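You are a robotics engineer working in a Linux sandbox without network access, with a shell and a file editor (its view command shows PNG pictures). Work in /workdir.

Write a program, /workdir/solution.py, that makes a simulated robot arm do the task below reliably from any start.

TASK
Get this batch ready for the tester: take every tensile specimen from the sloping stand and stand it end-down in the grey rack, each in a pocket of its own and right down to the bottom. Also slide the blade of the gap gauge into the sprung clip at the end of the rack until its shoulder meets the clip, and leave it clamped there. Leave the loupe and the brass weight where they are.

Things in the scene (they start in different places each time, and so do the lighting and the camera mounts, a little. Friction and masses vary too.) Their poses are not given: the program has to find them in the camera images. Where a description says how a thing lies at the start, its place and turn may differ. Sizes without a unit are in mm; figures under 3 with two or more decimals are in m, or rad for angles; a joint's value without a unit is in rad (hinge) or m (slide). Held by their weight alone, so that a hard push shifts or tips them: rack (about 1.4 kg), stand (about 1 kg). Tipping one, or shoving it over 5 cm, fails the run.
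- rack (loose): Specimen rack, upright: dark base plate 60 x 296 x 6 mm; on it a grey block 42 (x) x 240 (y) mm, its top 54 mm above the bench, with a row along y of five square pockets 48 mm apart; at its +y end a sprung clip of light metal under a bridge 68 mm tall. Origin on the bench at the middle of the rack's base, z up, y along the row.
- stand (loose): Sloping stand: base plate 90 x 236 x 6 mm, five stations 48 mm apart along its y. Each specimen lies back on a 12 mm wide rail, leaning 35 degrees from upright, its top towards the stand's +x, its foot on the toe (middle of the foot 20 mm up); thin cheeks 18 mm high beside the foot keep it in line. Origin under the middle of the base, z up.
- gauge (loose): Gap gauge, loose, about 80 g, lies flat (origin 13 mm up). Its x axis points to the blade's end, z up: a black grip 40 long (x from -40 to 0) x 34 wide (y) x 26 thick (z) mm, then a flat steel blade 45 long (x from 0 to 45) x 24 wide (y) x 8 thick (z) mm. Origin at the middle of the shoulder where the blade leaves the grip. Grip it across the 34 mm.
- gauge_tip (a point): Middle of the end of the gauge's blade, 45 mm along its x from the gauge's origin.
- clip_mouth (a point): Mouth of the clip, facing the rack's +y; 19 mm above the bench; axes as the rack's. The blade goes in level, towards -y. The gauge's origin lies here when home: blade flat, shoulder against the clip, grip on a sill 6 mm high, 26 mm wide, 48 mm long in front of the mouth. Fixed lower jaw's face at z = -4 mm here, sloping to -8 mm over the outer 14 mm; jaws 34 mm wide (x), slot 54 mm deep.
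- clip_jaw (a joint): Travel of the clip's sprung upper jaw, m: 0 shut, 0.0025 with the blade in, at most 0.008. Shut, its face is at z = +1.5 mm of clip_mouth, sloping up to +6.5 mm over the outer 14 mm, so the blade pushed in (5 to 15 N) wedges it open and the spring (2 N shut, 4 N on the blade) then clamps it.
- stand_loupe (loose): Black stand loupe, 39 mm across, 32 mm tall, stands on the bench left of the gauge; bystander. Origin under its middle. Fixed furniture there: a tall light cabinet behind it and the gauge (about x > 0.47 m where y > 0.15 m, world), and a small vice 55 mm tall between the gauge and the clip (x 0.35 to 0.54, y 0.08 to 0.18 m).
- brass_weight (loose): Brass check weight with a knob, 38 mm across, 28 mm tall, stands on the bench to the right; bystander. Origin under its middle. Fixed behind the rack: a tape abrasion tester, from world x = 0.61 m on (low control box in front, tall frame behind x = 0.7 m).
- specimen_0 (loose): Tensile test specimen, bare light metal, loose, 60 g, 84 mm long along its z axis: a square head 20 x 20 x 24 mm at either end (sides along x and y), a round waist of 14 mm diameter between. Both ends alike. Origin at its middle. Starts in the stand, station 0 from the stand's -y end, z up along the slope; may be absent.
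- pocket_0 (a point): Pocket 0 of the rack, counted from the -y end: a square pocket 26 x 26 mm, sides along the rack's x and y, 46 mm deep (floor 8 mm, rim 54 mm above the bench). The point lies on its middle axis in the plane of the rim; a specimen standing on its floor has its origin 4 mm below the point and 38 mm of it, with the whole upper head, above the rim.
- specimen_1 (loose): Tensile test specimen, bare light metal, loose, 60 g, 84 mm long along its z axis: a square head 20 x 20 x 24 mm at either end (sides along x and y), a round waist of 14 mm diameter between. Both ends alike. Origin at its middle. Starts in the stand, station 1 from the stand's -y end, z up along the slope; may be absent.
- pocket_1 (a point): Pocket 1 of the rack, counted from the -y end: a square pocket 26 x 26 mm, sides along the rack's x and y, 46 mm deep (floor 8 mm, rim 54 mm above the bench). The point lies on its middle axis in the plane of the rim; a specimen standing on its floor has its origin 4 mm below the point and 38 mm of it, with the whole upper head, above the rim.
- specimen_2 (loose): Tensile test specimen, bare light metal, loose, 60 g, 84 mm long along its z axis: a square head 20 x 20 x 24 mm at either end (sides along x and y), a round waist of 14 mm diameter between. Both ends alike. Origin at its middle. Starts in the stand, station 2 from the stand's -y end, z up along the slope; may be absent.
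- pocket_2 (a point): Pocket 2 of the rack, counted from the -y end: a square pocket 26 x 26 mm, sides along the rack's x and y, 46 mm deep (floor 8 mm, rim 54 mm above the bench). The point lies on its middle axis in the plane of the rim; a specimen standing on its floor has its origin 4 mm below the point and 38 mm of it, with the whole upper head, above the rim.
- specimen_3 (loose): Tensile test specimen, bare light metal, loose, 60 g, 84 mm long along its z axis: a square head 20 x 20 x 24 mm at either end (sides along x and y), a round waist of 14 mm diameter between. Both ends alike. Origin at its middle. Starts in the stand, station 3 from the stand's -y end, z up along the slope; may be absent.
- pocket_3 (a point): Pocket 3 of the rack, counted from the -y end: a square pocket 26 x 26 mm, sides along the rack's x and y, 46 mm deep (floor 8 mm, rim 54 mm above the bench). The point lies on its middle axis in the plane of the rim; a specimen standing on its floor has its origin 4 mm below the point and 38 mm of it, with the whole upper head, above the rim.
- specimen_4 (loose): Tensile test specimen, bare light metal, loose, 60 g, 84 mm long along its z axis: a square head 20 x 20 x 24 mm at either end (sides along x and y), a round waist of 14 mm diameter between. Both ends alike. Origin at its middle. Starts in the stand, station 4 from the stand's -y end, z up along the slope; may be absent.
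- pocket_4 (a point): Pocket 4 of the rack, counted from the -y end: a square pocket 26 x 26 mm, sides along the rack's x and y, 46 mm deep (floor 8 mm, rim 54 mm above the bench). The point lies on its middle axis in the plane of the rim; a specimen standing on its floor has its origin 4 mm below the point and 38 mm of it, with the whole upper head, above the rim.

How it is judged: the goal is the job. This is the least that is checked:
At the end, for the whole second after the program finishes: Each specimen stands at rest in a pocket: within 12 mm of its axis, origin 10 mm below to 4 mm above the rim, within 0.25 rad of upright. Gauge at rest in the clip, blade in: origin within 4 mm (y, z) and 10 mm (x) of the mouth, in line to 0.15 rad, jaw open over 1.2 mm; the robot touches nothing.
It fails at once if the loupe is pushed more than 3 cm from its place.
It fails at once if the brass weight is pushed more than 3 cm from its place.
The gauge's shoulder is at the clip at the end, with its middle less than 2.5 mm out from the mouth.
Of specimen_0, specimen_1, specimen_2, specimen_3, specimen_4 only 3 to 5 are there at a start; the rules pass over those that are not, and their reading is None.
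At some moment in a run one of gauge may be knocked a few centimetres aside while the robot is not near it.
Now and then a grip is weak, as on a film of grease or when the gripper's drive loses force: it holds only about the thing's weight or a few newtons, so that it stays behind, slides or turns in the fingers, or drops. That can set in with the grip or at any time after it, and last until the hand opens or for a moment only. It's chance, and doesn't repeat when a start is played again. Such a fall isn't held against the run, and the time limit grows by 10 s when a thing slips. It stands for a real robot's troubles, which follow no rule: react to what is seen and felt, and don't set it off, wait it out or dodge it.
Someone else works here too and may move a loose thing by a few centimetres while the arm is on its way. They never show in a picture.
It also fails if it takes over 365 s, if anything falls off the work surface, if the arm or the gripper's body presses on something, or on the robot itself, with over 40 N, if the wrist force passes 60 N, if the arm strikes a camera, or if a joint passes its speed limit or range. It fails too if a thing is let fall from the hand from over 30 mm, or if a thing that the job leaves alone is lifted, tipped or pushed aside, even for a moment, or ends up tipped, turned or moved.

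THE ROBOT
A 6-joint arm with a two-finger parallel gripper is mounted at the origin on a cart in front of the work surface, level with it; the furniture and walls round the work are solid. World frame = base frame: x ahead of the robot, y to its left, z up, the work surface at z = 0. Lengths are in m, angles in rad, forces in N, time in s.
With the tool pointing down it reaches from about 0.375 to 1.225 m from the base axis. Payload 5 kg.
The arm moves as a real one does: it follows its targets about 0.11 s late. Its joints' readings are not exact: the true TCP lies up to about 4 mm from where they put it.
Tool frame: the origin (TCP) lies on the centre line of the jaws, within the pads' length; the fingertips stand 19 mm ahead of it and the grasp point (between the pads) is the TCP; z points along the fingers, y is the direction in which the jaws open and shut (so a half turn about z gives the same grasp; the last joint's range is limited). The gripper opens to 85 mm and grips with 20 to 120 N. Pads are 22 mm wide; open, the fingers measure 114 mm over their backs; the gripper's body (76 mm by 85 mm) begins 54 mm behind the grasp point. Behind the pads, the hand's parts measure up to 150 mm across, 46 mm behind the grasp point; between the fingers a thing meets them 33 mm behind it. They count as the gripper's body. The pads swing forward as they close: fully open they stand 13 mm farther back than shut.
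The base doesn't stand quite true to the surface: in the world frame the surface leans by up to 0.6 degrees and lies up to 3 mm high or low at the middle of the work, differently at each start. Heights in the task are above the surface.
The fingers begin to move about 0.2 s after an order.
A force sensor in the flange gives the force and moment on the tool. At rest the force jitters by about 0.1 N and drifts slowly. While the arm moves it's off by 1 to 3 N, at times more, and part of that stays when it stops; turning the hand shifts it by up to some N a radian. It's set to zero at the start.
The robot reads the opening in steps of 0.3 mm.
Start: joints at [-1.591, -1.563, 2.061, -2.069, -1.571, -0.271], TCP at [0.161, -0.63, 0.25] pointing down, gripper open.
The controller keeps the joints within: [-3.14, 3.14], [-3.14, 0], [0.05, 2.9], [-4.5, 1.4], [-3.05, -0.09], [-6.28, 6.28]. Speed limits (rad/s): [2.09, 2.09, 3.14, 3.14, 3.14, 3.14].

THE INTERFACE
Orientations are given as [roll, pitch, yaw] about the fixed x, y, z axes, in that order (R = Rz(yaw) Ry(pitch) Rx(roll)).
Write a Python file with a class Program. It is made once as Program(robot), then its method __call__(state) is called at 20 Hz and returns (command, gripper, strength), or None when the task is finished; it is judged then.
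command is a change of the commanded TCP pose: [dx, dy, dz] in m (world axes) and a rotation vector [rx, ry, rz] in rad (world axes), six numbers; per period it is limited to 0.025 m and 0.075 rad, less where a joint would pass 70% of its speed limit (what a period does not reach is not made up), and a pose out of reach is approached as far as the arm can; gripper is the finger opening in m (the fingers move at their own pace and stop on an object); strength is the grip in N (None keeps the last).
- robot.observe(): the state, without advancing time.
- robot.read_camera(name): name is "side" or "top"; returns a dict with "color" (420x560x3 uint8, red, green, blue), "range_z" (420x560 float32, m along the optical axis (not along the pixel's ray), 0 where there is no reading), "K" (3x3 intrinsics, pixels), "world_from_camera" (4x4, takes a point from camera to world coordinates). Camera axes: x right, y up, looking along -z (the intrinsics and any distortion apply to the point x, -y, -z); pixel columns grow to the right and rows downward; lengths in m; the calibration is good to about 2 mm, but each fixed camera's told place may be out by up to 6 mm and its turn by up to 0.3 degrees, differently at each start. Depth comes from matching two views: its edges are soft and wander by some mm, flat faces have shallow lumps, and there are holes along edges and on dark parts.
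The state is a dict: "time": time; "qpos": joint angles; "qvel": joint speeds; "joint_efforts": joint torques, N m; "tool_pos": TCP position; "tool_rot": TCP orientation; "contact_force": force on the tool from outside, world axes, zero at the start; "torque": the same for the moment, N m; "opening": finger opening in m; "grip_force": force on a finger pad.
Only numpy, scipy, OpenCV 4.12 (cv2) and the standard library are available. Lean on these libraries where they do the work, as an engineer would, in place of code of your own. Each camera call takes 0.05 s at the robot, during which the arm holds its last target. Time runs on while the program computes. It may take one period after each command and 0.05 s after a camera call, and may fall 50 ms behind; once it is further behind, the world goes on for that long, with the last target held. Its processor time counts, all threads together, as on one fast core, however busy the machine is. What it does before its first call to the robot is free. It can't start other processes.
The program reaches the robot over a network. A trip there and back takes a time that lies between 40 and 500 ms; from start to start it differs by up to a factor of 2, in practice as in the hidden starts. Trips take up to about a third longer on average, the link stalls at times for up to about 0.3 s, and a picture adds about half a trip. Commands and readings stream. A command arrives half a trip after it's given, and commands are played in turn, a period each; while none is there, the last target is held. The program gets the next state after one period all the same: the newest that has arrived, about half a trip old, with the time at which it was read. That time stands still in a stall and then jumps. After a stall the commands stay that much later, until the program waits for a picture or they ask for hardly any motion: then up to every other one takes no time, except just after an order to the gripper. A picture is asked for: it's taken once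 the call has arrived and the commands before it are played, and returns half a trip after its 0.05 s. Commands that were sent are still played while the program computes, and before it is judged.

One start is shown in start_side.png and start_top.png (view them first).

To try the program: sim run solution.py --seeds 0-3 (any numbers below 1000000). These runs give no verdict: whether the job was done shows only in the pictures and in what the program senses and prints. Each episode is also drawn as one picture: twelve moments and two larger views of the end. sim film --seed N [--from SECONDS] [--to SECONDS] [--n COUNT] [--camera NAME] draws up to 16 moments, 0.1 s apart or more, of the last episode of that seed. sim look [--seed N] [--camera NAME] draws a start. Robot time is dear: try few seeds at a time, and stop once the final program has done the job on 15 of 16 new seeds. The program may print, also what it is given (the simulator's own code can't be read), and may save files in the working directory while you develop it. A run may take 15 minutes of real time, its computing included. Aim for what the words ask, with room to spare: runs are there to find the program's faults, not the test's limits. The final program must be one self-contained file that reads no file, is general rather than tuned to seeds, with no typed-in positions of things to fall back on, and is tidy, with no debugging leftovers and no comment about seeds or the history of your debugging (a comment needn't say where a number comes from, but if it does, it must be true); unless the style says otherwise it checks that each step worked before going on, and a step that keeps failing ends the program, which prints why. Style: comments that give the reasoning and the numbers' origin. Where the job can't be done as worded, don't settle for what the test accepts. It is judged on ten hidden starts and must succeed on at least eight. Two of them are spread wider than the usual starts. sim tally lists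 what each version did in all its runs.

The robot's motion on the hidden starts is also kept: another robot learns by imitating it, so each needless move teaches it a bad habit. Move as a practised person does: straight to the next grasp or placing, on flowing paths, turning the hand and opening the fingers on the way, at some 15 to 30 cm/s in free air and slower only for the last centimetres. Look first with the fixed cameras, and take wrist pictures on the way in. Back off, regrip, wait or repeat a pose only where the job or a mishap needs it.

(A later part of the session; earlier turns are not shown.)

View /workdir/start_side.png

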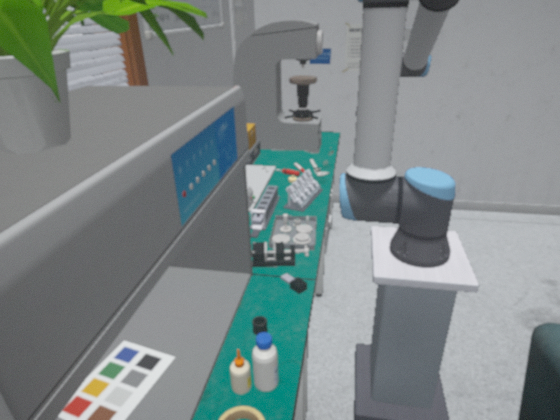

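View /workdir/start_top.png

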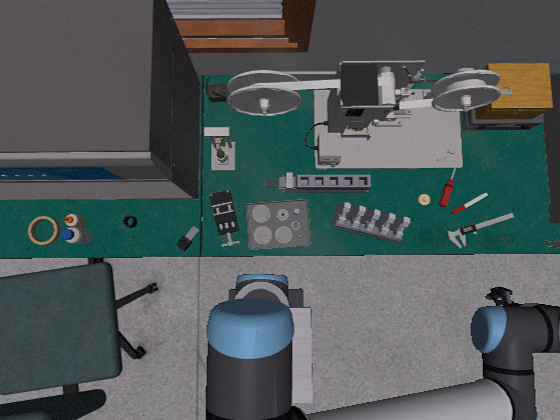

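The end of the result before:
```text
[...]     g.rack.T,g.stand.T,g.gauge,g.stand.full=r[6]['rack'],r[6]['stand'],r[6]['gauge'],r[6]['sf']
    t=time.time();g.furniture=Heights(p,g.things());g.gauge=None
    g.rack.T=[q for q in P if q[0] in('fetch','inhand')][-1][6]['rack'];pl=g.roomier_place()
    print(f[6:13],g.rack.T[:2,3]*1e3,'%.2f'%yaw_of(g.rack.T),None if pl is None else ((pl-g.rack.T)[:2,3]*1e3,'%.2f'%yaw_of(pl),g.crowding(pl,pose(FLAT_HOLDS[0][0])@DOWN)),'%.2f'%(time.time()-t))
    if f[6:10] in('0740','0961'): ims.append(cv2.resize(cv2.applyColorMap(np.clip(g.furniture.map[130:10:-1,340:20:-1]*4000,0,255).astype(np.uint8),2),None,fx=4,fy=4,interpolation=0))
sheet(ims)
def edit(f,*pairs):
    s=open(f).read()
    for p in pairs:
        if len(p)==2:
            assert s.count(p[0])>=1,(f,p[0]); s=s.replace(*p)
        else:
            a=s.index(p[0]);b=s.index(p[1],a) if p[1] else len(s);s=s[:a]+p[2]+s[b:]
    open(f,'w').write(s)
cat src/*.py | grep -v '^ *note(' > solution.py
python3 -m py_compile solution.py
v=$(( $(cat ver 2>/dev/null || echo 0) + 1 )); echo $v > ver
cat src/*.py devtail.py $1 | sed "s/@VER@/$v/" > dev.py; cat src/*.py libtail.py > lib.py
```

```bash
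cd /workdir && cat src/b_models.py src/d_arm.py; cat devtail.py
```

```bash
cd /workdir && cat src/c_vision.py; cat l.py; sim tally | tail -30
```

```text
# -------------------------------------------------------------------------------------- models

UNKNOWN = "unknown"  # material of parts that only blank out pixels


class Shape:
    """Flat four-cornered faces. Faces of one material that look the same way share a shade."""

    def __init__(self):
        self.corners, self.normals, self.shades = np.zeros((0, 4, 3)), np.zeros((0, 3)), []

    def face(self, material, corners, normal, matt=False):
        self.corners = np.concatenate([self.corners, [corners]])
        self.normals = np.vstack([self.normals, normal])
        self.shades.append(material if matt else (material, *np.round(normal, 1)))

    def prism(self, material, outline, z, frame=np.eye(4), floor=-1, lid=True, matt=False):
        """An anticlockwise outline with an even number of corners, drawn out along z.
        With floor=1 it is a hole: walls and floor look inwards. A matt one has a single shade."""
        R = frame[:3, :3]
        low, high = (apply(frame, np.c_[outline, np.full(len(outline), h)] * MM) for h in z)
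        for i in range(len(outline)):
            dx, dy = np.subtract(outline[i], outline[i - 1])
            normal = floor * R @ [-dy, dx, 0] / np.hypot(dx, dy)
            self.face(material, [low[i - 1], low[i], high[i], high[i - 1]], normal, matt)
        for i in range(1, len(outline) - 2, 2):
            self.face(material, low[[0, i, i + 1, i + 2]], floor * R[:, 2], matt)
            if lid:
                self.face(material, high[[0, i, i + 1, i + 2]], R[:, 2], matt)
        return self

    def box(self, material, x, y, z, **options):
        (x0, x1), (y0, y1) = sorted(x), sorted(y)
        return self.prism(material, [(x0, y0), (x1, y0), (x1, y1), (x0, y1)], z, **options)

    def rod(self, material, radius, z, sides=8, **options):
        angle = (np.arange(sides) + .5) * 2 * np.pi / sides
        radius *= np.pi / sides / np.sin(np.pi / sides)  # gives the circle's mean width
        return self.prism(material, radius * np.c_[np.cos(angle), np.sin(angle)], z, **options)

    def link(self, material, start, end, half_thickness, half_width):
        """A finger link: a matt bar between two (y, z) points, a little past each of them."""
        start, end = np.array(start), np.array(end)
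        along = (end - start) / norm(end - start) * half_thickness
        side = np.array([-along[1], along[0]])
        start, end = start - .7 * along, end + .7 * along
        frame = np.eye(4)[[2, 0, 1, 3]]
        return self.prism(material, [start - side, end - side, end + side, start + side],
                          (-half_width, half_width), frame=frame, matt=True)

    def add(self, other, frame=np.eye(4)):
        self.corners = np.concatenate([self.corners, apply(frame, other.corners)])
        self.normals = np.vstack([self.normals, other.normals @ frame[:3, :3].T])
        self.shades = self.shades + other.shades
        return self


# Sizes are the task's. Those it does not give, marked "fitted", come from fitting these models
# to camera pictures.
PITCH = .048
LEAN = np.radians(35)
HALF_LENGTH = .042  # of a specimen
RIM, FLOOR = .054, .008
# Poses of a specimen in each station (foot at x = -22: fitted) and on each pocket's floor (middle
# of the row at y = -25: fitted), and of the gauge in the clip (mouth at y = 156: fitted).
STATIONS = [pose((-.022, (i - 2) * PITCH, .020), LEAN * Y) @ pose(HALF_LENGTH * Z) for i in range(5)]
POCKETS = [pose((0, -.025 + (i - 2) * PITCH, FLOOR + HALF_LENGTH)) for i in range(5)]
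HOME = pose((0, .156, .019), -np.pi / 2 * Z)
BRIDGE, BRIDGE_WIDTH = pose((0, .121, .062)), .051  # where the rack can be gripped: fitted
RACK_END = pose((0, -.148, 0))  # the one away from the clip
FLAT = pose(.013 * Z)  # the gauge lying on the bench

HEAD = Shape().box("head", (-10, 10), (-10, 10), (18, 42))
SPECIMEN = Shape().add(HEAD).box("head", (-10, 10), (-10, 10), (-42, -18)).rod("waist", 7, (-18, 18))
GAUGE = Shape().box("grip", (-40, 0), (-17, 17), (-13, 13)).box("blade", (0, 45), (-12, 12), (-4, 4))
# The middles of the gauge's upper faces, clear of their soft edges.
GRIP_TOP = Shape().box("grip", (-34, -6), (-11, 11), (12, 13))
BLADE_TOP = Shape().box("blade", (10, 40), (-8, 8), (3, 4))
TIPS = np.array([(-.011, 0, .019), (.011, 0, .019)])  # corners of the pads, in the tool frame
WRIST = -.271 * Z  # where the last two joint axes cross, in the tool frame
FOOT = -HALF_LENGTH * Z


def empty_rack():
    rack = Shape().box("base", (-30, 30), (-148, 148), (0, 6)).box("base", (-13, 13), (148, 203), (0, 6))
    rack.box("block", (-21, 21), (-145, 95), (6, 54), lid=False)
    rows = [pocket[1, 3] / MM for pocket in POCKETS]
    edges = [-145, *(y + side for y in rows for side in (-13, 13)), 95]
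    lands = [((-13, 13), y) for y in zip(edges[::2], edges[1::2])]
    for (x0, x1), (y0, y1) in lands + [((-21, -13), (-145, 95)), ((13, 21), (-145, 95))]:
        rack.face("block", np.array([(x0, y0, 54), (x1, y0, 54), (x1, y1, 54), (x0, y1, 54)]) * MM, Z)
    for y in rows:
        rack.box("pocket", (-13, 13), (y - 13, y + 13), (8, 54), floor=1, lid=False)
    # The clip's outside: fitted.
    rack.box("lower jaw", (-19, 19), (101, 154), (6, 13)).box("upper jaw", (-17, 17), (101, 148), (22, 38))
    rack.box("bridge", (-25.5, 25.5), (111, 131), (62, 68))
    for side in (-1, 1):
        rack.box("bridge", (19.5 * side, 25.5 * side), (111, 131), (6, 62))
    return rack


def empty_stand():
    """Toe, cheeks, posts and the rails' length: fitted."""
    stand = Shape().box("base", (-45, 45), (-118, 118), (0, 6))
    stand.box("toe", (-14, 14), (-111, 111), (-48, -42), frame=STATIONS[2])
    for station in STATIONS:
        y = station[1, 3] / MM
        stand.box("rail", (10, 16), (-6, 6), (-42, 36.5), frame=station)
        stand.box("post", (22.5, 28.5), (y - 3, y + 3), (6, 55))
        for side in (-1, 1):
            stand.box("cheek", (-10, 10), (12 * side, 14 * side), (-42, -24), frame=station)
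    return stand


def finger_swing(opening):
    """Angle of the fingers' parallel links, and how far the tips stand ahead of the TCP (mm).
    Links of 57.5 mm give the task's 19 mm when shut and 13 mm less when fully open."""
    angle = np.arcsin((opening / 2 / MM - 5.7) / 57.5)
    return angle, 19 + 57.5 * (np.cos(angle) - 1)


@lru_cache
def hand_shape(opening):
    """The hand and the wrist's bright ring, in the tool frame. All but the pads' width: fitted."""
    y = opening / 2 / MM
    angle, tip = finger_swing(opening)
    knuckle = (y + 22.7, tip - 47.4)
    elbow = (30.6 + 31.7 * np.sin(angle + .99), -82.9 + 31.7 * np.cos(angle + .99))
    finger = Shape().box("black", (-11, 11), (y, y + 1.6), (tip - 35, tip - 1.4), matt=True)
    finger.box("pad", (-11, 11), (y + 1.6, y + 6), (tip - 35, tip - 1.4), matt=True)
    finger.link("black", (y + 3.9, tip - 5.7), knuckle, 4.3, 5.5)
    finger.link("black", (13.2, -73), (y + 9.9, tip - 36.6), 8.2, 7.9)
    finger.link("coupler", elbow, knuckle, 6.9, 9.3).link("driver", (30.6, -82.9), elbow, 8.6, 4.1)
    hand = Shape().add(finger).add(finger, pose(turn=np.pi * Z))
    hand.box("black", (-8.5, 8.5), (-38.2, 38.2), (-109.1, -50.9), matt=True)
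    hand.rod("black", 35.5, (-151.1, -109.1), sides=16, matt=True)
    hand.rod("ring", 29.6, (-160.6, -151.1), sides=16).rod("ring", 45, (-202.2, -160.6), sides=16)
    return hand.rod("wrist", 43.6, (-240, -202.2), sides=16, matt=True).rod(UNKNOWN, 45, (-250, -240), matt=True)


@lru_cache
def hand_outline(opening):
    """Points over the outside of the hand and wrist, for clearance checks. The finger model is
    slimmer than the fingers, so the task's figures are added: pads to the tips, body 76 x 85."""
    y, tip = opening / 2 / MM, finger_swing(opening)[1]
    shape = Shape().add(hand_shape(opening)).box("body", (-38, 38), (-43, 43), (-110, -54))
    shape.rod("wrist", 60, (-330, -200))
    for side in (-1, 1):
        shape.box("pad", (-11, 11), (side * y, side * (y + 7.5)), (tip - 37, tip))
    a, b = shape.corners, np.roll(shape.corners, 1, axis=1)
    return np.unique(np.concatenate([a + share * (b - a) for share in (0, .33, .67)]).reshape(-1, 3).round(3), axis=0)


# -------------------------------------------------------------------------------------- motion

PERIOD = .05
TRAVEL, NEAR, CREEP = .26, .09, .03  # speeds in free air, next to things, and into contact
TURN_RATE = 1.  # two thirds of the interface's limit, and well inside the joints'
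WRIST_SPEED = .4  # at 0.39 m from the base, half its speed limit; the controller cuts in at 70%
LEAD = 2 * MM  # see feel(); a specimen builds 17 N/mm against the rack (measured), so under 40 N
SHORT_LEAD = 1.2 * MM  # for stiffer contacts: the gauge builds 25 N/mm against the bench
TOUCH = 3.5  # N; while creeping the reading wanders by about 1 N
HOLDING = 12.  # N on a pad; a sound grip reads over 20
STEADY = .06  # a sound grip's pad force stays within 2% in free air (measured); slips changed it by 9% or more
BLEND = np.hanning(9)[1:-1] / np.hanning(9).sum()  # rounds starts, corners and stops over 0.35 s


class Grip:
    """Watches the pad force of one grip, from a moment after the given time, when it has built up."""

    def __init__(self, time):
        self.start, self.forces = time + .08, []

    def take(self, state):
        if state["time"] > self.start:
            self.forces.append(state["grip_force"])

    def weakened(self):
        return bool(self.forces) and min(self.forces) < max(HOLDING, (1 - STEADY) * self.forces[0])

    def faltered(self):
        """A lapse too short to be seen leaves the force higher than it was; so can a contact."""
        return self.weakened() or (bool(self.forces) and max(self.forces) > (1 + STEADY) * self.forces[0])


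class Arm:
    """Moves the hand through poses in the bench frame. Its actions are generators of commands."""

    def __init__(self, state):
        self.base = None  # Alignment of the base frame; set once the bench has been seen
        self.forces = deque(maxlen=10)
        self.grip = Grip(np.inf)
        self.take(state)
        self.commanded = self.reading()
        self.opening, self.strength = state["opening"], None

    def take(self, state):
        self.state = state
        self.grip.take(state)
        self.forces.append(np.asarray(state["contact_force"]))

    def watch_grip(self):
        self.grip = Grip(self.state["time"])

    def reading(self):
        return pose(self.state["tool_pos"], Rotation.from_euler("xyz", self.state["tool_rot"]).as_rotvec())

    def tool(self):
        return self.base.T @ self.reading()

    def target(self):
        return self.base.T @ self.commanded

    def jolt(self):
        """Change of force over the last half second. The sensor's offset swings by 10 N a radian
        as the hand turns, so the force itself says little; a contact comes on faster than that."""
        return self.forces[-1] - self.forces[0]

    def catch_up(self):
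        """Commands are changes, and the controller does not make up for one that it has cut short.
        So if the arm has come to rest elsewhere than it was told, carry on from there."""
        off = distance(self.reading(), self.commanded) + .1 * norm(turn_between(self.reading(), self.commanded))
        if off > 2 * MM and norm(self.state["qvel"]) < .02:
            note("CATCH UP", off * 1e3)
            self.commanded = self.reading()

    def step(self, goal):
        """One period, towards a pose in the base frame."""
        command = np.r_[goal[:3, 3] - self.commanded[:3, 3], turn_between(self.commanded, goal)]
        self.commanded = goal
        yield command, self.opening, self.strength

    def move(self, *legs, stop=None):
        """One flowing path through legs of (pose, speed). Returns False if stop() cut it short."""
        poses = [self.commanded] + [inverse(self.base.T) @ T for T, _ in legs]
        durations = [max(distance(A, B) / speed, norm(turn_between(A, B)) / TURN_RATE,
                         norm(apply(A, WRIST) - apply(B, WRIST)) / WRIST_SPEED, 1e-3)
                     for A, B, (_, speed) in zip(poses, poses[1:], legs)]
        times = np.r_[0, np.cumsum(durations)]
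        pad = len(BLEND) // 2
        ticks = np.clip(np.arange(1 - pad, np.ceil(times[-1] / PERIOD) + pad + 1) * PERIOD, 0, times[-1])
        poses = np.array(poses)
        turns = Slerp(times, Rotation.from_matrix(poses[:, :3, :3]))(ticks).as_quat()
        turns[1:] *= np.cumprod(np.sign((turns[1:] * turns[:-1]).sum(1)))[:, None]  # q and -q are one turn
        path = np.c_[np.transpose([np.interp(ticks, times, poses[:, k, 3]) for k in range(3)]), turns]
        for point in convolve1d(path, BLEND, axis=0, mode="nearest"):
            if stop and stop():
                return False
            yield from self.step(pose(point[:3], Rotation.from_quat(point[3:]).as_rotvec()))
        return True

    def wait(self, done, limit=1.5):
        """Hold still until done(). The limit covers a slow trip, a stall and the fingers' delay."""
        for _ in range(round(limit / PERIOD)):
            if done():
                return True
            yield from self.step(self.commanded)
        return False

    def pause(self, seconds):
        yield from self.wait(lambda: False, seconds)

    def feel(self, direction, start, end, lead=LEAD):
        """Creep along a direction until the TCP has passed `end`; like `start`, this is a distance
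        from the origin along the direction. True if something is touched on the way.

        Contact is hard and is reported some 0.35 s late, too late to stop. So the command is never
        let more than `lead` ahead of the last place known to be free, which is `start` at first and
        then the place last reported. That bounds the force, also when the link stalls."""
        rest = np.median(self.forces, axis=0)
        for _ in range(round((3 + (end - start) / lead) / PERIOD)):  # any longer, and it is stuck
            reached, commanded = self.tool()[:3, 3] @ direction, self.target()[:3, 3] @ direction
            touched = (rest - self.forces[-1]) @ direction > TOUCH
            if reached > end and not touched:
                return False
            allowed = max(start, reached) + lead
            ahead = reached - commanded if touched else np.clip(allowed - commanded, 0, CREEP * PERIOD)
            yield from self.step(inverse(self.base.T) @ moved(self.target(), ahead * direction))
            if touched:
                break
        return True




import pickle,os,time
np.set_printoptions(linewidth=220,suppress=True,precision=2)
VER=@VER@
DEV=dict(tag='',prog=None)
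import builtins
def fprint(*a):
    p=DEV['prog']
    if p and p.file:
        with open(p.file[:-3]+'txt','a') as f: builtins.print(*a,file=f)
def print(*a):
    builtins.print(*a);fprint(*a)
def note(*a):
    if str(a[0]).startswith('TAG'): DEV['tag']=a[0][4:]
    p=DEV['prog']
    (fprint if str(a[0]).startswith(' ') or str(a[0]).startswith('TAG') or a[0] in ('register','hand','gripped') else print)('%.1f'%(p.arm.state['time'] if p else 0),*[('%.3f'%x if isinstance(x,(float,np.floating)) else x) for x in a])
Base=Program
class Program(Base):
    def __init__(s,robot):
        s.log=[];s.pics=[];DEV['prog']=s;s.file=None
        class R:
            def observe(_): return robot.observe()
            def read_camera(_,n):
                d=robot.read_camera(n);st=robot.observe();a=s.arm
                T=Picture(n,d,s.level if n=='top' else s.side_camera.T if s.side_camera else np.eye(4)).T
                tool=a.base and a.base.T@pose(st['tool_pos'],Rotation.from_euler('xyz',st['tool_rot']).as_rotvec())
                s.pics.append((DEV['tag'],n,d,T,st,tool,dict(rack=s.rack.T,stand=s.stand.T,gauge=s.gauge,rf=set(s.rack.full),sf=set(s.stand.full))))
                if s.file is None:
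                    s.file='/workdir/logs/r%04d_%d.pkl'%(int(d['world_from_camera'][0,3]*1e6)%10000,VER);builtins.print(s.file);s.f=open(s.file,'wb')
                pickle.dump((s.log,s.pics[-1:] if s.f.tell()<5e7 else []),s.f);s.log=[];s.f.flush()
                return d
        Base.__init__(s,R())
    def __call__(s,st):
        c=Base.__call__(s,st);s.log.append((DEV['tag'],st,s.arm.commanded))
        if c is None or norm(s.arm.jolt())>15: pickle.dump((s.log,[]),s.f);s.log=[];s.f.flush()
        return c
Base1=Program
class Program(Base1):
    def __call__(s,st):
        c=Base1.__call__(s,st)
        if DEV['tag'] in('gcarry','ingauge','touch','gauge') and s.log: pickle.dump((s.log,[]),s.f);s.log=[];s.f.flush()
        return c
```

```text
# -------------------------------------------------------------------------------------- vision

# Where loose things are looked for: from the bench's front edge to the furniture behind them.
AREA = np.array([[.28, -.66], [.68, .54]])
CABINET = np.array([.505, .195])  # its near corner, as the cameras show it
MIDDLE = np.array([.47, -.2, 0])  # small turns of the frames are taken about this point of the work
CELL = .004  # of the bird's-eye map; a little over a pixel
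ON_BENCH = np.eye(6)[[0, 1, 5]]  # freedoms are rows of (shift, turn)


def spread(image, known, sigma):
    """The image where it is known, carried on smoothly from there elsewhere."""
    weight = known.astype(np.float32)
    if image.ndim == 3:
        weight = cv2.merge([weight] * 3)
    part = (image * weight).astype(np.float32)
    mean = part.sum((0, 1)) / (weight.sum((0, 1)) + 1e-9)
    filled = (cv2.GaussianBlur(part, (0, 0), sigma) + 1e-6 * mean) / (cv2.GaussianBlur(weight, (0, 0), sigma) + 1e-6)
    return np.where(weight > 0, image, filled).astype(np.float32)


def grown(mask, pixels):
    disc = cv2.getStructuringElement(cv2.MORPH_ELLIPSE, (2 * pixels + 1,) * 2)
    return cv2.dilate(mask.astype(np.uint8), disc) > 0


def not_green(color):
    """0 on the bench's mat, whose red is under half of its green; 1 on anything grey."""
    return np.clip(2 - 5 * (color[..., 1] - color[..., 0]) / (color[..., 1] + 10), 0, 1)


class Picture:
    """One camera picture, and the camera's pose (x right, y down, z ahead) in the bench frame."""
    BLUR = {"top": .4, "side": 1.}  # of the lenses, in pixels: fitted

    def __init__(self, name, data, correction=np.eye(4)):
        self.name = name
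        self.color = data["color"].astype(np.float32)
        self.depth = data["range_z"]
        self.K = np.asarray(data["K"])
        self.T = correction @ data["world_from_camera"] @ np.diag([1., -1, -1, 1])

    def project(self, points):
        """Pixels and depths of points."""
        local = (points - self.T[:3, 3]) @ self.T[:3, :3]
        return local[..., :2] / local[..., 2:] * self.K.diagonal()[:2] + self.K[:2, 2], local[..., 2]

    def points(self, mask, depth=None, corner=(0, 0)):
        """The points seen at a mask's pixels; the mask may be of a window with its own depths."""
        v, u = np.nonzero(mask)
        rays = np.c_[(np.c_[u, v] + corner - self.K[:2, 2]) / self.K.diagonal()[:2], np.ones(len(u))]
        return apply(self.T, rays * (self.depth if depth is None else depth)[v, u, None])

    def across(self, T):
        """The freedoms that this camera judges well: the two shifts square to its line of sight."""
        return np.c_[np.linalg.svd([T[:3, 3] - self.T[:3, 3]])[2][1:], np.zeros((2, 3))]

    def levelling(self):
        """The transform that lays the bench, as this picture shows it, on z = 0."""
        points = self.points(~grown((not_green(self.color) > 0) | (self.depth == 0), 2))
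        points = points[in_area(points) & (abs(points[:, 2]) < .03)] - MIDDLE
        (sx, sy, height), *_ = np.linalg.lstsq(np.c_[points[:, :2], np.ones(len(points))], points[:, 2], rcond=None)
        return pose(MIDDLE, (-sy, sx, 0)) @ pose(-MIDDLE - height * Z)

    def bench_map(self):
        """Bird's-eye layers of the work area: height, 'not green', and where they are known."""
        size = np.ceil((AREA[1] - AREA[0]) / CELL).astype(int) + 1
        points, color = self.points(self.depth > 0), self.color[self.depth > 0]
        keep = in_area(points) & (points[:, 2] < .11)  # what is higher is the arm, or furniture
        points, color = points[keep], color[keep]
        index = np.ravel_multi_index(np.round((points[:, :2] - AREA[0]) / CELL).astype(int).T, size)
        count, height, grey = (np.bincount(index, values, size.prod()).reshape(size)
                               for values in (None, np.maximum(points[:, 2], 0), not_green(color)))
        layers = [spread(layer / np.maximum(count, 1), count > 0, 1) for layer in (height, grey)]
        return *layers, grown(count > 0, 1).astype(np.float32)


def in_area(points):
    cabinet = (points[:, :2] > CABINET).all(1)
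    return ((points[:, :2] > AREA[0]) & (points[:, :2] < AREA[1])).all(1) & ~cabinet


class Drawing:
    """A shape as a camera would see it: how much of each pixel each shade covers, and its depth."""
    FINE = 4  # samples per pixel, each way

    def __init__(self, picture, shape, T, margin=7):
        n = self.FINE
        corners, normals = apply(T, shape.corners), shape.normals @ T[:3, :3].T
        pixels, depths = picture.project(corners)
        size = np.array(picture.depth.shape[::-1])
        low = np.clip(np.floor(pixels.min((0, 1))).astype(int) - margin, 0, size - 2)
        high = np.clip(np.ceil(pixels.max((0, 1))).astype(int) + margin + 1, low + 2, size)
        w, h = high - low
        self.corner, self.window = low, np.s_[low[1]:high[1], low[0]:high[0]]

        # Over a flat face the nearness, 1 / depth, is linear in the pixel: a cheap depth test.
        offset = np.einsum("ij,ij->i", normals, corners[:, 0] - picture.T[:3, 3])
        facing = np.flatnonzero(offset < -.01 * depths[:, 0])
        to_pixel = np.array([[1 / n, 0, low[0] + .5 / n - .5], [0, 1 / n, low[1] + .5 / n - .5], [0, 0, 1]])
        planes = normals[facing] @ picture.T[:3, :3] @ inverse(picture.K) @ to_pixel / offset[facing, None]
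        quads = (pixels[facing] - low + .5) * n - .5
        bounds = np.c_[np.floor(quads.min(1)), np.ceil(quads.max(1)) + 1].clip(0, [w * n, h * n] * 2).astype(int)
        quads = np.round((quads - bounds[:, None, :2]) * 16).astype(np.int32)
        limits = (1 / np.c_[depths.max(1), depths.min(1)]).tolist()
        nearness, label = np.zeros((h * n, w * n), np.float32), np.zeros((h * n, w * n), np.int32)
        ramp = np.arange(max(w, h) * n, dtype=np.float32)
        labels = {}
        for i, (a, b, c), quad, (u0, v0, u1, v1) in zip(facing, planes.tolist(), quads, bounds.tolist()):
            if u1 > u0 and v1 > v0:
                inside = cv2.fillConvexPoly(np.zeros((v1 - v0, u1 - u0), np.uint8), quad, 1, shift=4)
                near = (a * ramp[u0:u1] + c + b * ramp[v0:v1, None]).clip(*limits[i])
                front = (near > nearness[v0:v1, u0:u1]) & inside.view(bool)
                np.copyto(nearness[v0:v1, u0:u1], near, where=front)
                np.copyto(label[v0:v1, u0:u1], labels.setdefault(shape.shades[i], len(labels) + 1), where=front)

        count = len(labels) + 2  # with the background, and a spare so that no array is empty
        pixel = (np.arange(h * n) // n * w)[:, None] + np.arange(w * n) // n
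        cover = np.bincount((pixel * count + label).ravel(), minlength=h * w * count)
        cover = cover.reshape(h, w, count).astype(np.float32) / n ** 2
        self.solid = 1 - cover[..., 0]
        self.unknown = cover[..., labels.get(UNKNOWN, -1)] > .3
        self.cover = cover[..., 1:]
        nearness = cv2.resize(nearness, (w, h), interpolation=cv2.INTER_AREA)
        self.depth = spread(self.solid / np.maximum(nearness, 1e-6), self.solid > 0, 2)


def depth_gap(picture, shape, T, percentile=50):
    """How far behind a shape's surface the picture's depth lies: about 0 if it is there, well
    above if it is not, negative if something hides it, NaN if there is no reading."""
    drawing = Drawing(picture, shape, T, margin=1)
    depth = picture.depth[drawing.window]
    gaps = (depth - drawing.depth)[(drawing.solid > .95) & (depth > 0)]
    return np.percentile(gaps, percentile) if len(gaps) > 3 else np.nan


class Match:
    """A drawing painted in the shades that explain the picture best, and what is left over.
    Solving for the shades makes the fit independent of the lighting. What lies behind the shape's
    rim is guessed from the pixels around it."""
    OUTLIER = 15  # grey levels; five times the cameras' noise

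    def __init__(self, picture, shape, T, blur=0):
        self.picture, self.T = picture, T
        self.drawing = drawing = Drawing(picture, shape, T)
        seen, depth = picture.color[drawing.window], picture.depth[drawing.window]
        lens = picture.BLUR[picture.name]
        rim = round(1.5 + 1.5 * lens)
        near = grown(drawing.solid > 0, rim)
        in_front = (depth > 0) & (depth < cv2.erode(drawing.depth, np.ones((7, 7))) - .04)
        hidden = grown(in_front, rim) | grown(drawing.unknown, 2)
        self.used = near & ~hidden
        self.visible = drawing.solid[~hidden].sum() / (drawing.solid.sum() + 1e-9)
        self.behind = spread(seen, ~near & ~hidden, 1.5)
        if blur:
            seen, self.behind = (cv2.GaussianBlur(image, (0, 0), blur) for image in (seen, self.behind))
        cover = np.atleast_3d(cv2.GaussianBlur(drawing.cover, (0, 0), np.hypot(lens, blur)))
        self.alpha, self.cover = cover.sum(-1), cover[self.used]
        target = (seen - (1 - self.alpha[..., None]) * self.behind)[self.used]
        self.weight = np.ones(len(target), np.float32)
        for _ in range(2):
            shades = self.best_shades(target)
            self.error = target - self.cover @ shades
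            self.weight = 1 / (1 + (self.error ** 2).mean(1) / self.OUTLIER ** 2)
        self.paint = cover @ shades
        self.misfit = -np.log(self.weight).mean() if len(target) else np.inf
        without = 1 + ((seen - self.behind)[self.used] ** 2).mean(1) / self.OUTLIER ** 2
        self.gain = np.log(without * self.weight).sum()  # over the same pixels with no shape in them

    def best_shades(self, target):
        weighted = self.cover.T * self.weight
        return np.linalg.solve(weighted @ self.cover + .01 * np.eye(len(weighted)), weighted @ target)

    def equations(self, freedoms):
        """Normal equations for moving the shape along the freedoms."""
        points = self.picture.points(self.used, self.drawing.depth, self.drawing.corner)
        pixels, _ = self.picture.project(points)
        du, dv = (np.gradient(self.paint, axis=k)[self.used]
                  - (np.gradient(self.alpha, axis=k)[..., None] * self.behind)[self.used] for k in (1, 0))
        J = []
        for freedom in freedoms:
            velocity = freedom[:3] + np.cross(freedom[3:], points - self.T[:3, 3])
            flow = (self.picture.project(points + 1e-4 * velocity)[0] - pixels) / 1e-4
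            change = -du * flow[:, :1] - dv * flow[:, 1:]
            J.append(change - self.cover @ self.best_shades(change))  # less what other shades would explain
        J = np.reshape(J, (len(freedoms), -1))
        weighted = J * np.repeat(self.weight, 3)
        return weighted @ J.T, weighted @ self.error.ravel()


def refine(picture, shape, T, freedoms, blurs=(2, 1, 0)):
    """Gauss-Newton fit of a pose to the colour picture, coarse to fine. Returns the last Match."""
    for blur in blurs:
        for _ in range(4):
            match = Match(picture, shape, T, blur)
            H, g = match.equations(freedoms)
            step = np.linalg.solve(H + 1e-4 * np.diag(H.diagonal()) + np.eye(len(H)), g) @ freedoms
            size = norm(step[:3]) + .1 * norm(step[3:])
            step *= min(1, .01 / (size + 1e-9))  # the slopes say nothing beyond some pixels
            T = moved(T, step[:3], step[3:])
            if size < (.25 + .4 * blur) * MM:
                break
    match.T = T
    return match


class Finder:
    """Coarse search for a thing on the bench: its outline and heights against the bird's-eye map."""

    def __init__(self, shape, yaws):
        half, height = 70, 100  # a camera this far up sees straight down, one cell to a pixel
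        K = [[height / CELL, 0, half], [0, height / CELL, half], [0, 0, 1]]
        blank = np.zeros((2 * half + 1,) * 2)
        above = Picture("top", dict(color=blank, range_z=blank, K=K, world_from_camera=pose(height * Z, np.pi / 2 * Z)))
        self.templates = []
        for yaw in yaws:
            drawing = Drawing(above, shape, pose(turn=yaw * Z), margin=2)
            # The depth camera's edges are soft, so the template's are too.
            heights = cv2.GaussianBlur((height - drawing.depth) * drawing.solid, (0, 0), .8)
            mask = grown(drawing.solid > 0, 2).astype(np.float32)
            self.templates.append((yaw, half - drawing.corner[::-1], heights, drawing.solid, mask))

    def find(self, layers, around=None, reach=.12):
        """The best pose at each yaw, best first, over the whole map or within reach of a pose."""
        height, grey, known = layers
        colour_weight = .02  # a cell of the wrong colour counts like 2 cm of height
        grey = colour_weight * grey
        stack = cv2.merge([known * (height ** 2 + grey ** 2), known * height, known * grey, known])
        found = []
        for yaw, origin, heights, solid, mask in self.templates:
            low, high = np.zeros(2, int), known.shape
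            if around is not None:
                corner = np.round((around[:2, 3] - AREA[0]) / CELL).astype(int) - origin
                low = np.clip(corner - round(reach / CELL), 0, np.subtract(known.shape, mask.shape))
                high = low + mask.shape + 2 * round(reach / CELL)
            part = stack[low[0]:high[0], low[1]:high[1]]
            # The mean squared difference over known cells, multiplied out into correlations.
            solid = colour_weight * solid
            terms = cv2.merge([mask, -2 * heights, -2 * solid, heights ** 2 + solid ** 2])
            seen = cv2.matchTemplate(np.ascontiguousarray(part[..., 3]), mask, cv2.TM_CCORR)
            error = cv2.matchTemplate(part, terms, cv2.TM_CCORR) / np.maximum(seen, 1)
            error[seen < .6 * mask.sum()] = np.inf
            cell = np.unravel_index(error.argmin(), error.shape)
            if np.isfinite(error[cell]):
                found.append((error[cell], yaw, AREA[0] + (cell + low + origin) * CELL))
        return [pose((*place, 0), yaw * Z) for _, yaw, place in sorted(found, key=lambda entry: entry[0])]


class Alignment:
    """A frame's pose in the bench frame: a Kalman filter on its small shift and turn."""

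    def __init__(self, T, shift_sd, turn_sd):
        self.T, self.covariance = T, np.diag(np.r_[shift_sd, turn_sd] ** 2)

    def update(self, point, freedoms, shift):
        """Take in that a point of this frame should move by shift, as far as the freedoms tell.
        Returns the correction made. Fits repeat to about 0.7 mm; as much is allowed for errors
        that vary over the bench, so that the newest look, which is the nearest, counts most. That
        goes for x and z: the side camera looks along y and must not be let to wear it away."""
        variance = (.7 * MM) ** 2
        self.covariance[:3, :3] += variance * np.diag([1, 0, 1])
        directions = freedoms[:, :3]
        H = np.c_[directions, np.cross(point - MIDDLE, directions)]
        gain = self.covariance @ H.T @ inverse(H @ self.covariance @ H.T + variance * np.eye(len(H)))
        twist = gain @ directions @ shift
        self.covariance -= gain @ H @ self.covariance
        correction = pose(MIDDLE + twist[:3], twist[3:]) @ pose(-MIDDLE)
        self.T = correction @ self.T
        return correction


import pickle,sys,numpy as np
np.set_printoptions(linewidth=200,suppress=True,precision=2)
from lib import load;L,P=load(sys.argv[1]);a,b=map(float,sys.argv[2:4]);k=int(sys.argv[4]) if len(sys.argv)>4 else 1
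for tag,s,c in L[::k]:
    if a<=s['time']<=b: print(tag,'%.2f'%s['time'],s['tool_pos']*1000,c[:3,3]*1000,s['contact_force'],s['torque'],'%.1f %.1f'%(s['opening']*1000,s['grip_force']))
versions 1-16: 45 runs
version 17, dev.py: 2 runs, on seeds 16,19; peak wrist force 17 N, highest fall 26 mm, largest shift of a thing to be left alone 0 mm
version 18, dev.py: 1 runs, on seeds 19; peak wrist force 7 N, highest fall 28 mm, largest shift of a thing to be left alone 1 mm
version 19, dev.py: 1 runs, on seeds 19; peak wrist force 18 N, highest fall 28 mm, largest shift of a thing to be left alone 0 mm
version 20, solution.py: 4 runs, on seeds 100-103; peak wrist force 21 N, highest fall 7 mm, largest shift of a thing to be left alone 1 mm
version 21, solution.py: 6 runs, on seeds 104-109; peak wrist force 26 N, highest fall 3 mm, largest shift of a thing to be left alone 1 mm
version 22, dev.py: 2 runs, on seeds 106,108; peak wrist force 23 N, highest fall 0 mm, largest shift of a thing to be left alone 0 mm
version 23, solution.py: 6 runs, on seeds 200-205; peak wrist force 64 N, highest fall 2 mm, largest shift of a thing to be left alone 1 mm
version 24, dev.py: 1 runs, on seeds 203; peak wrist force 63 N, highest fall 0 mm, largest shift of a thing to be left alone 0 mm
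version 25, dev.py: 1 runs, on seeds 203; peak wrist force 44 N, highest fall 1 mm, largest shift of a thing to be left alone 1 mm
version 26, dev.py: 1 runs, on seeds 203; peak wrist force 28 N, highest fall 3 mm, largest shift of a thing to be left alone 1 mm
version 27, solution.py: 6 runs, on seeds 300-305; peak wrist force 78 N, highest fall 1 mm, largest shift of a thing to be left alone 1 mm
version 28, dev.py: 2 runs, on seeds 300,304; peak wrist force 65 N, highest fall 1 mm, largest shift of a thing to be left alone 0 mm
The program as it stands hasn't run.
```

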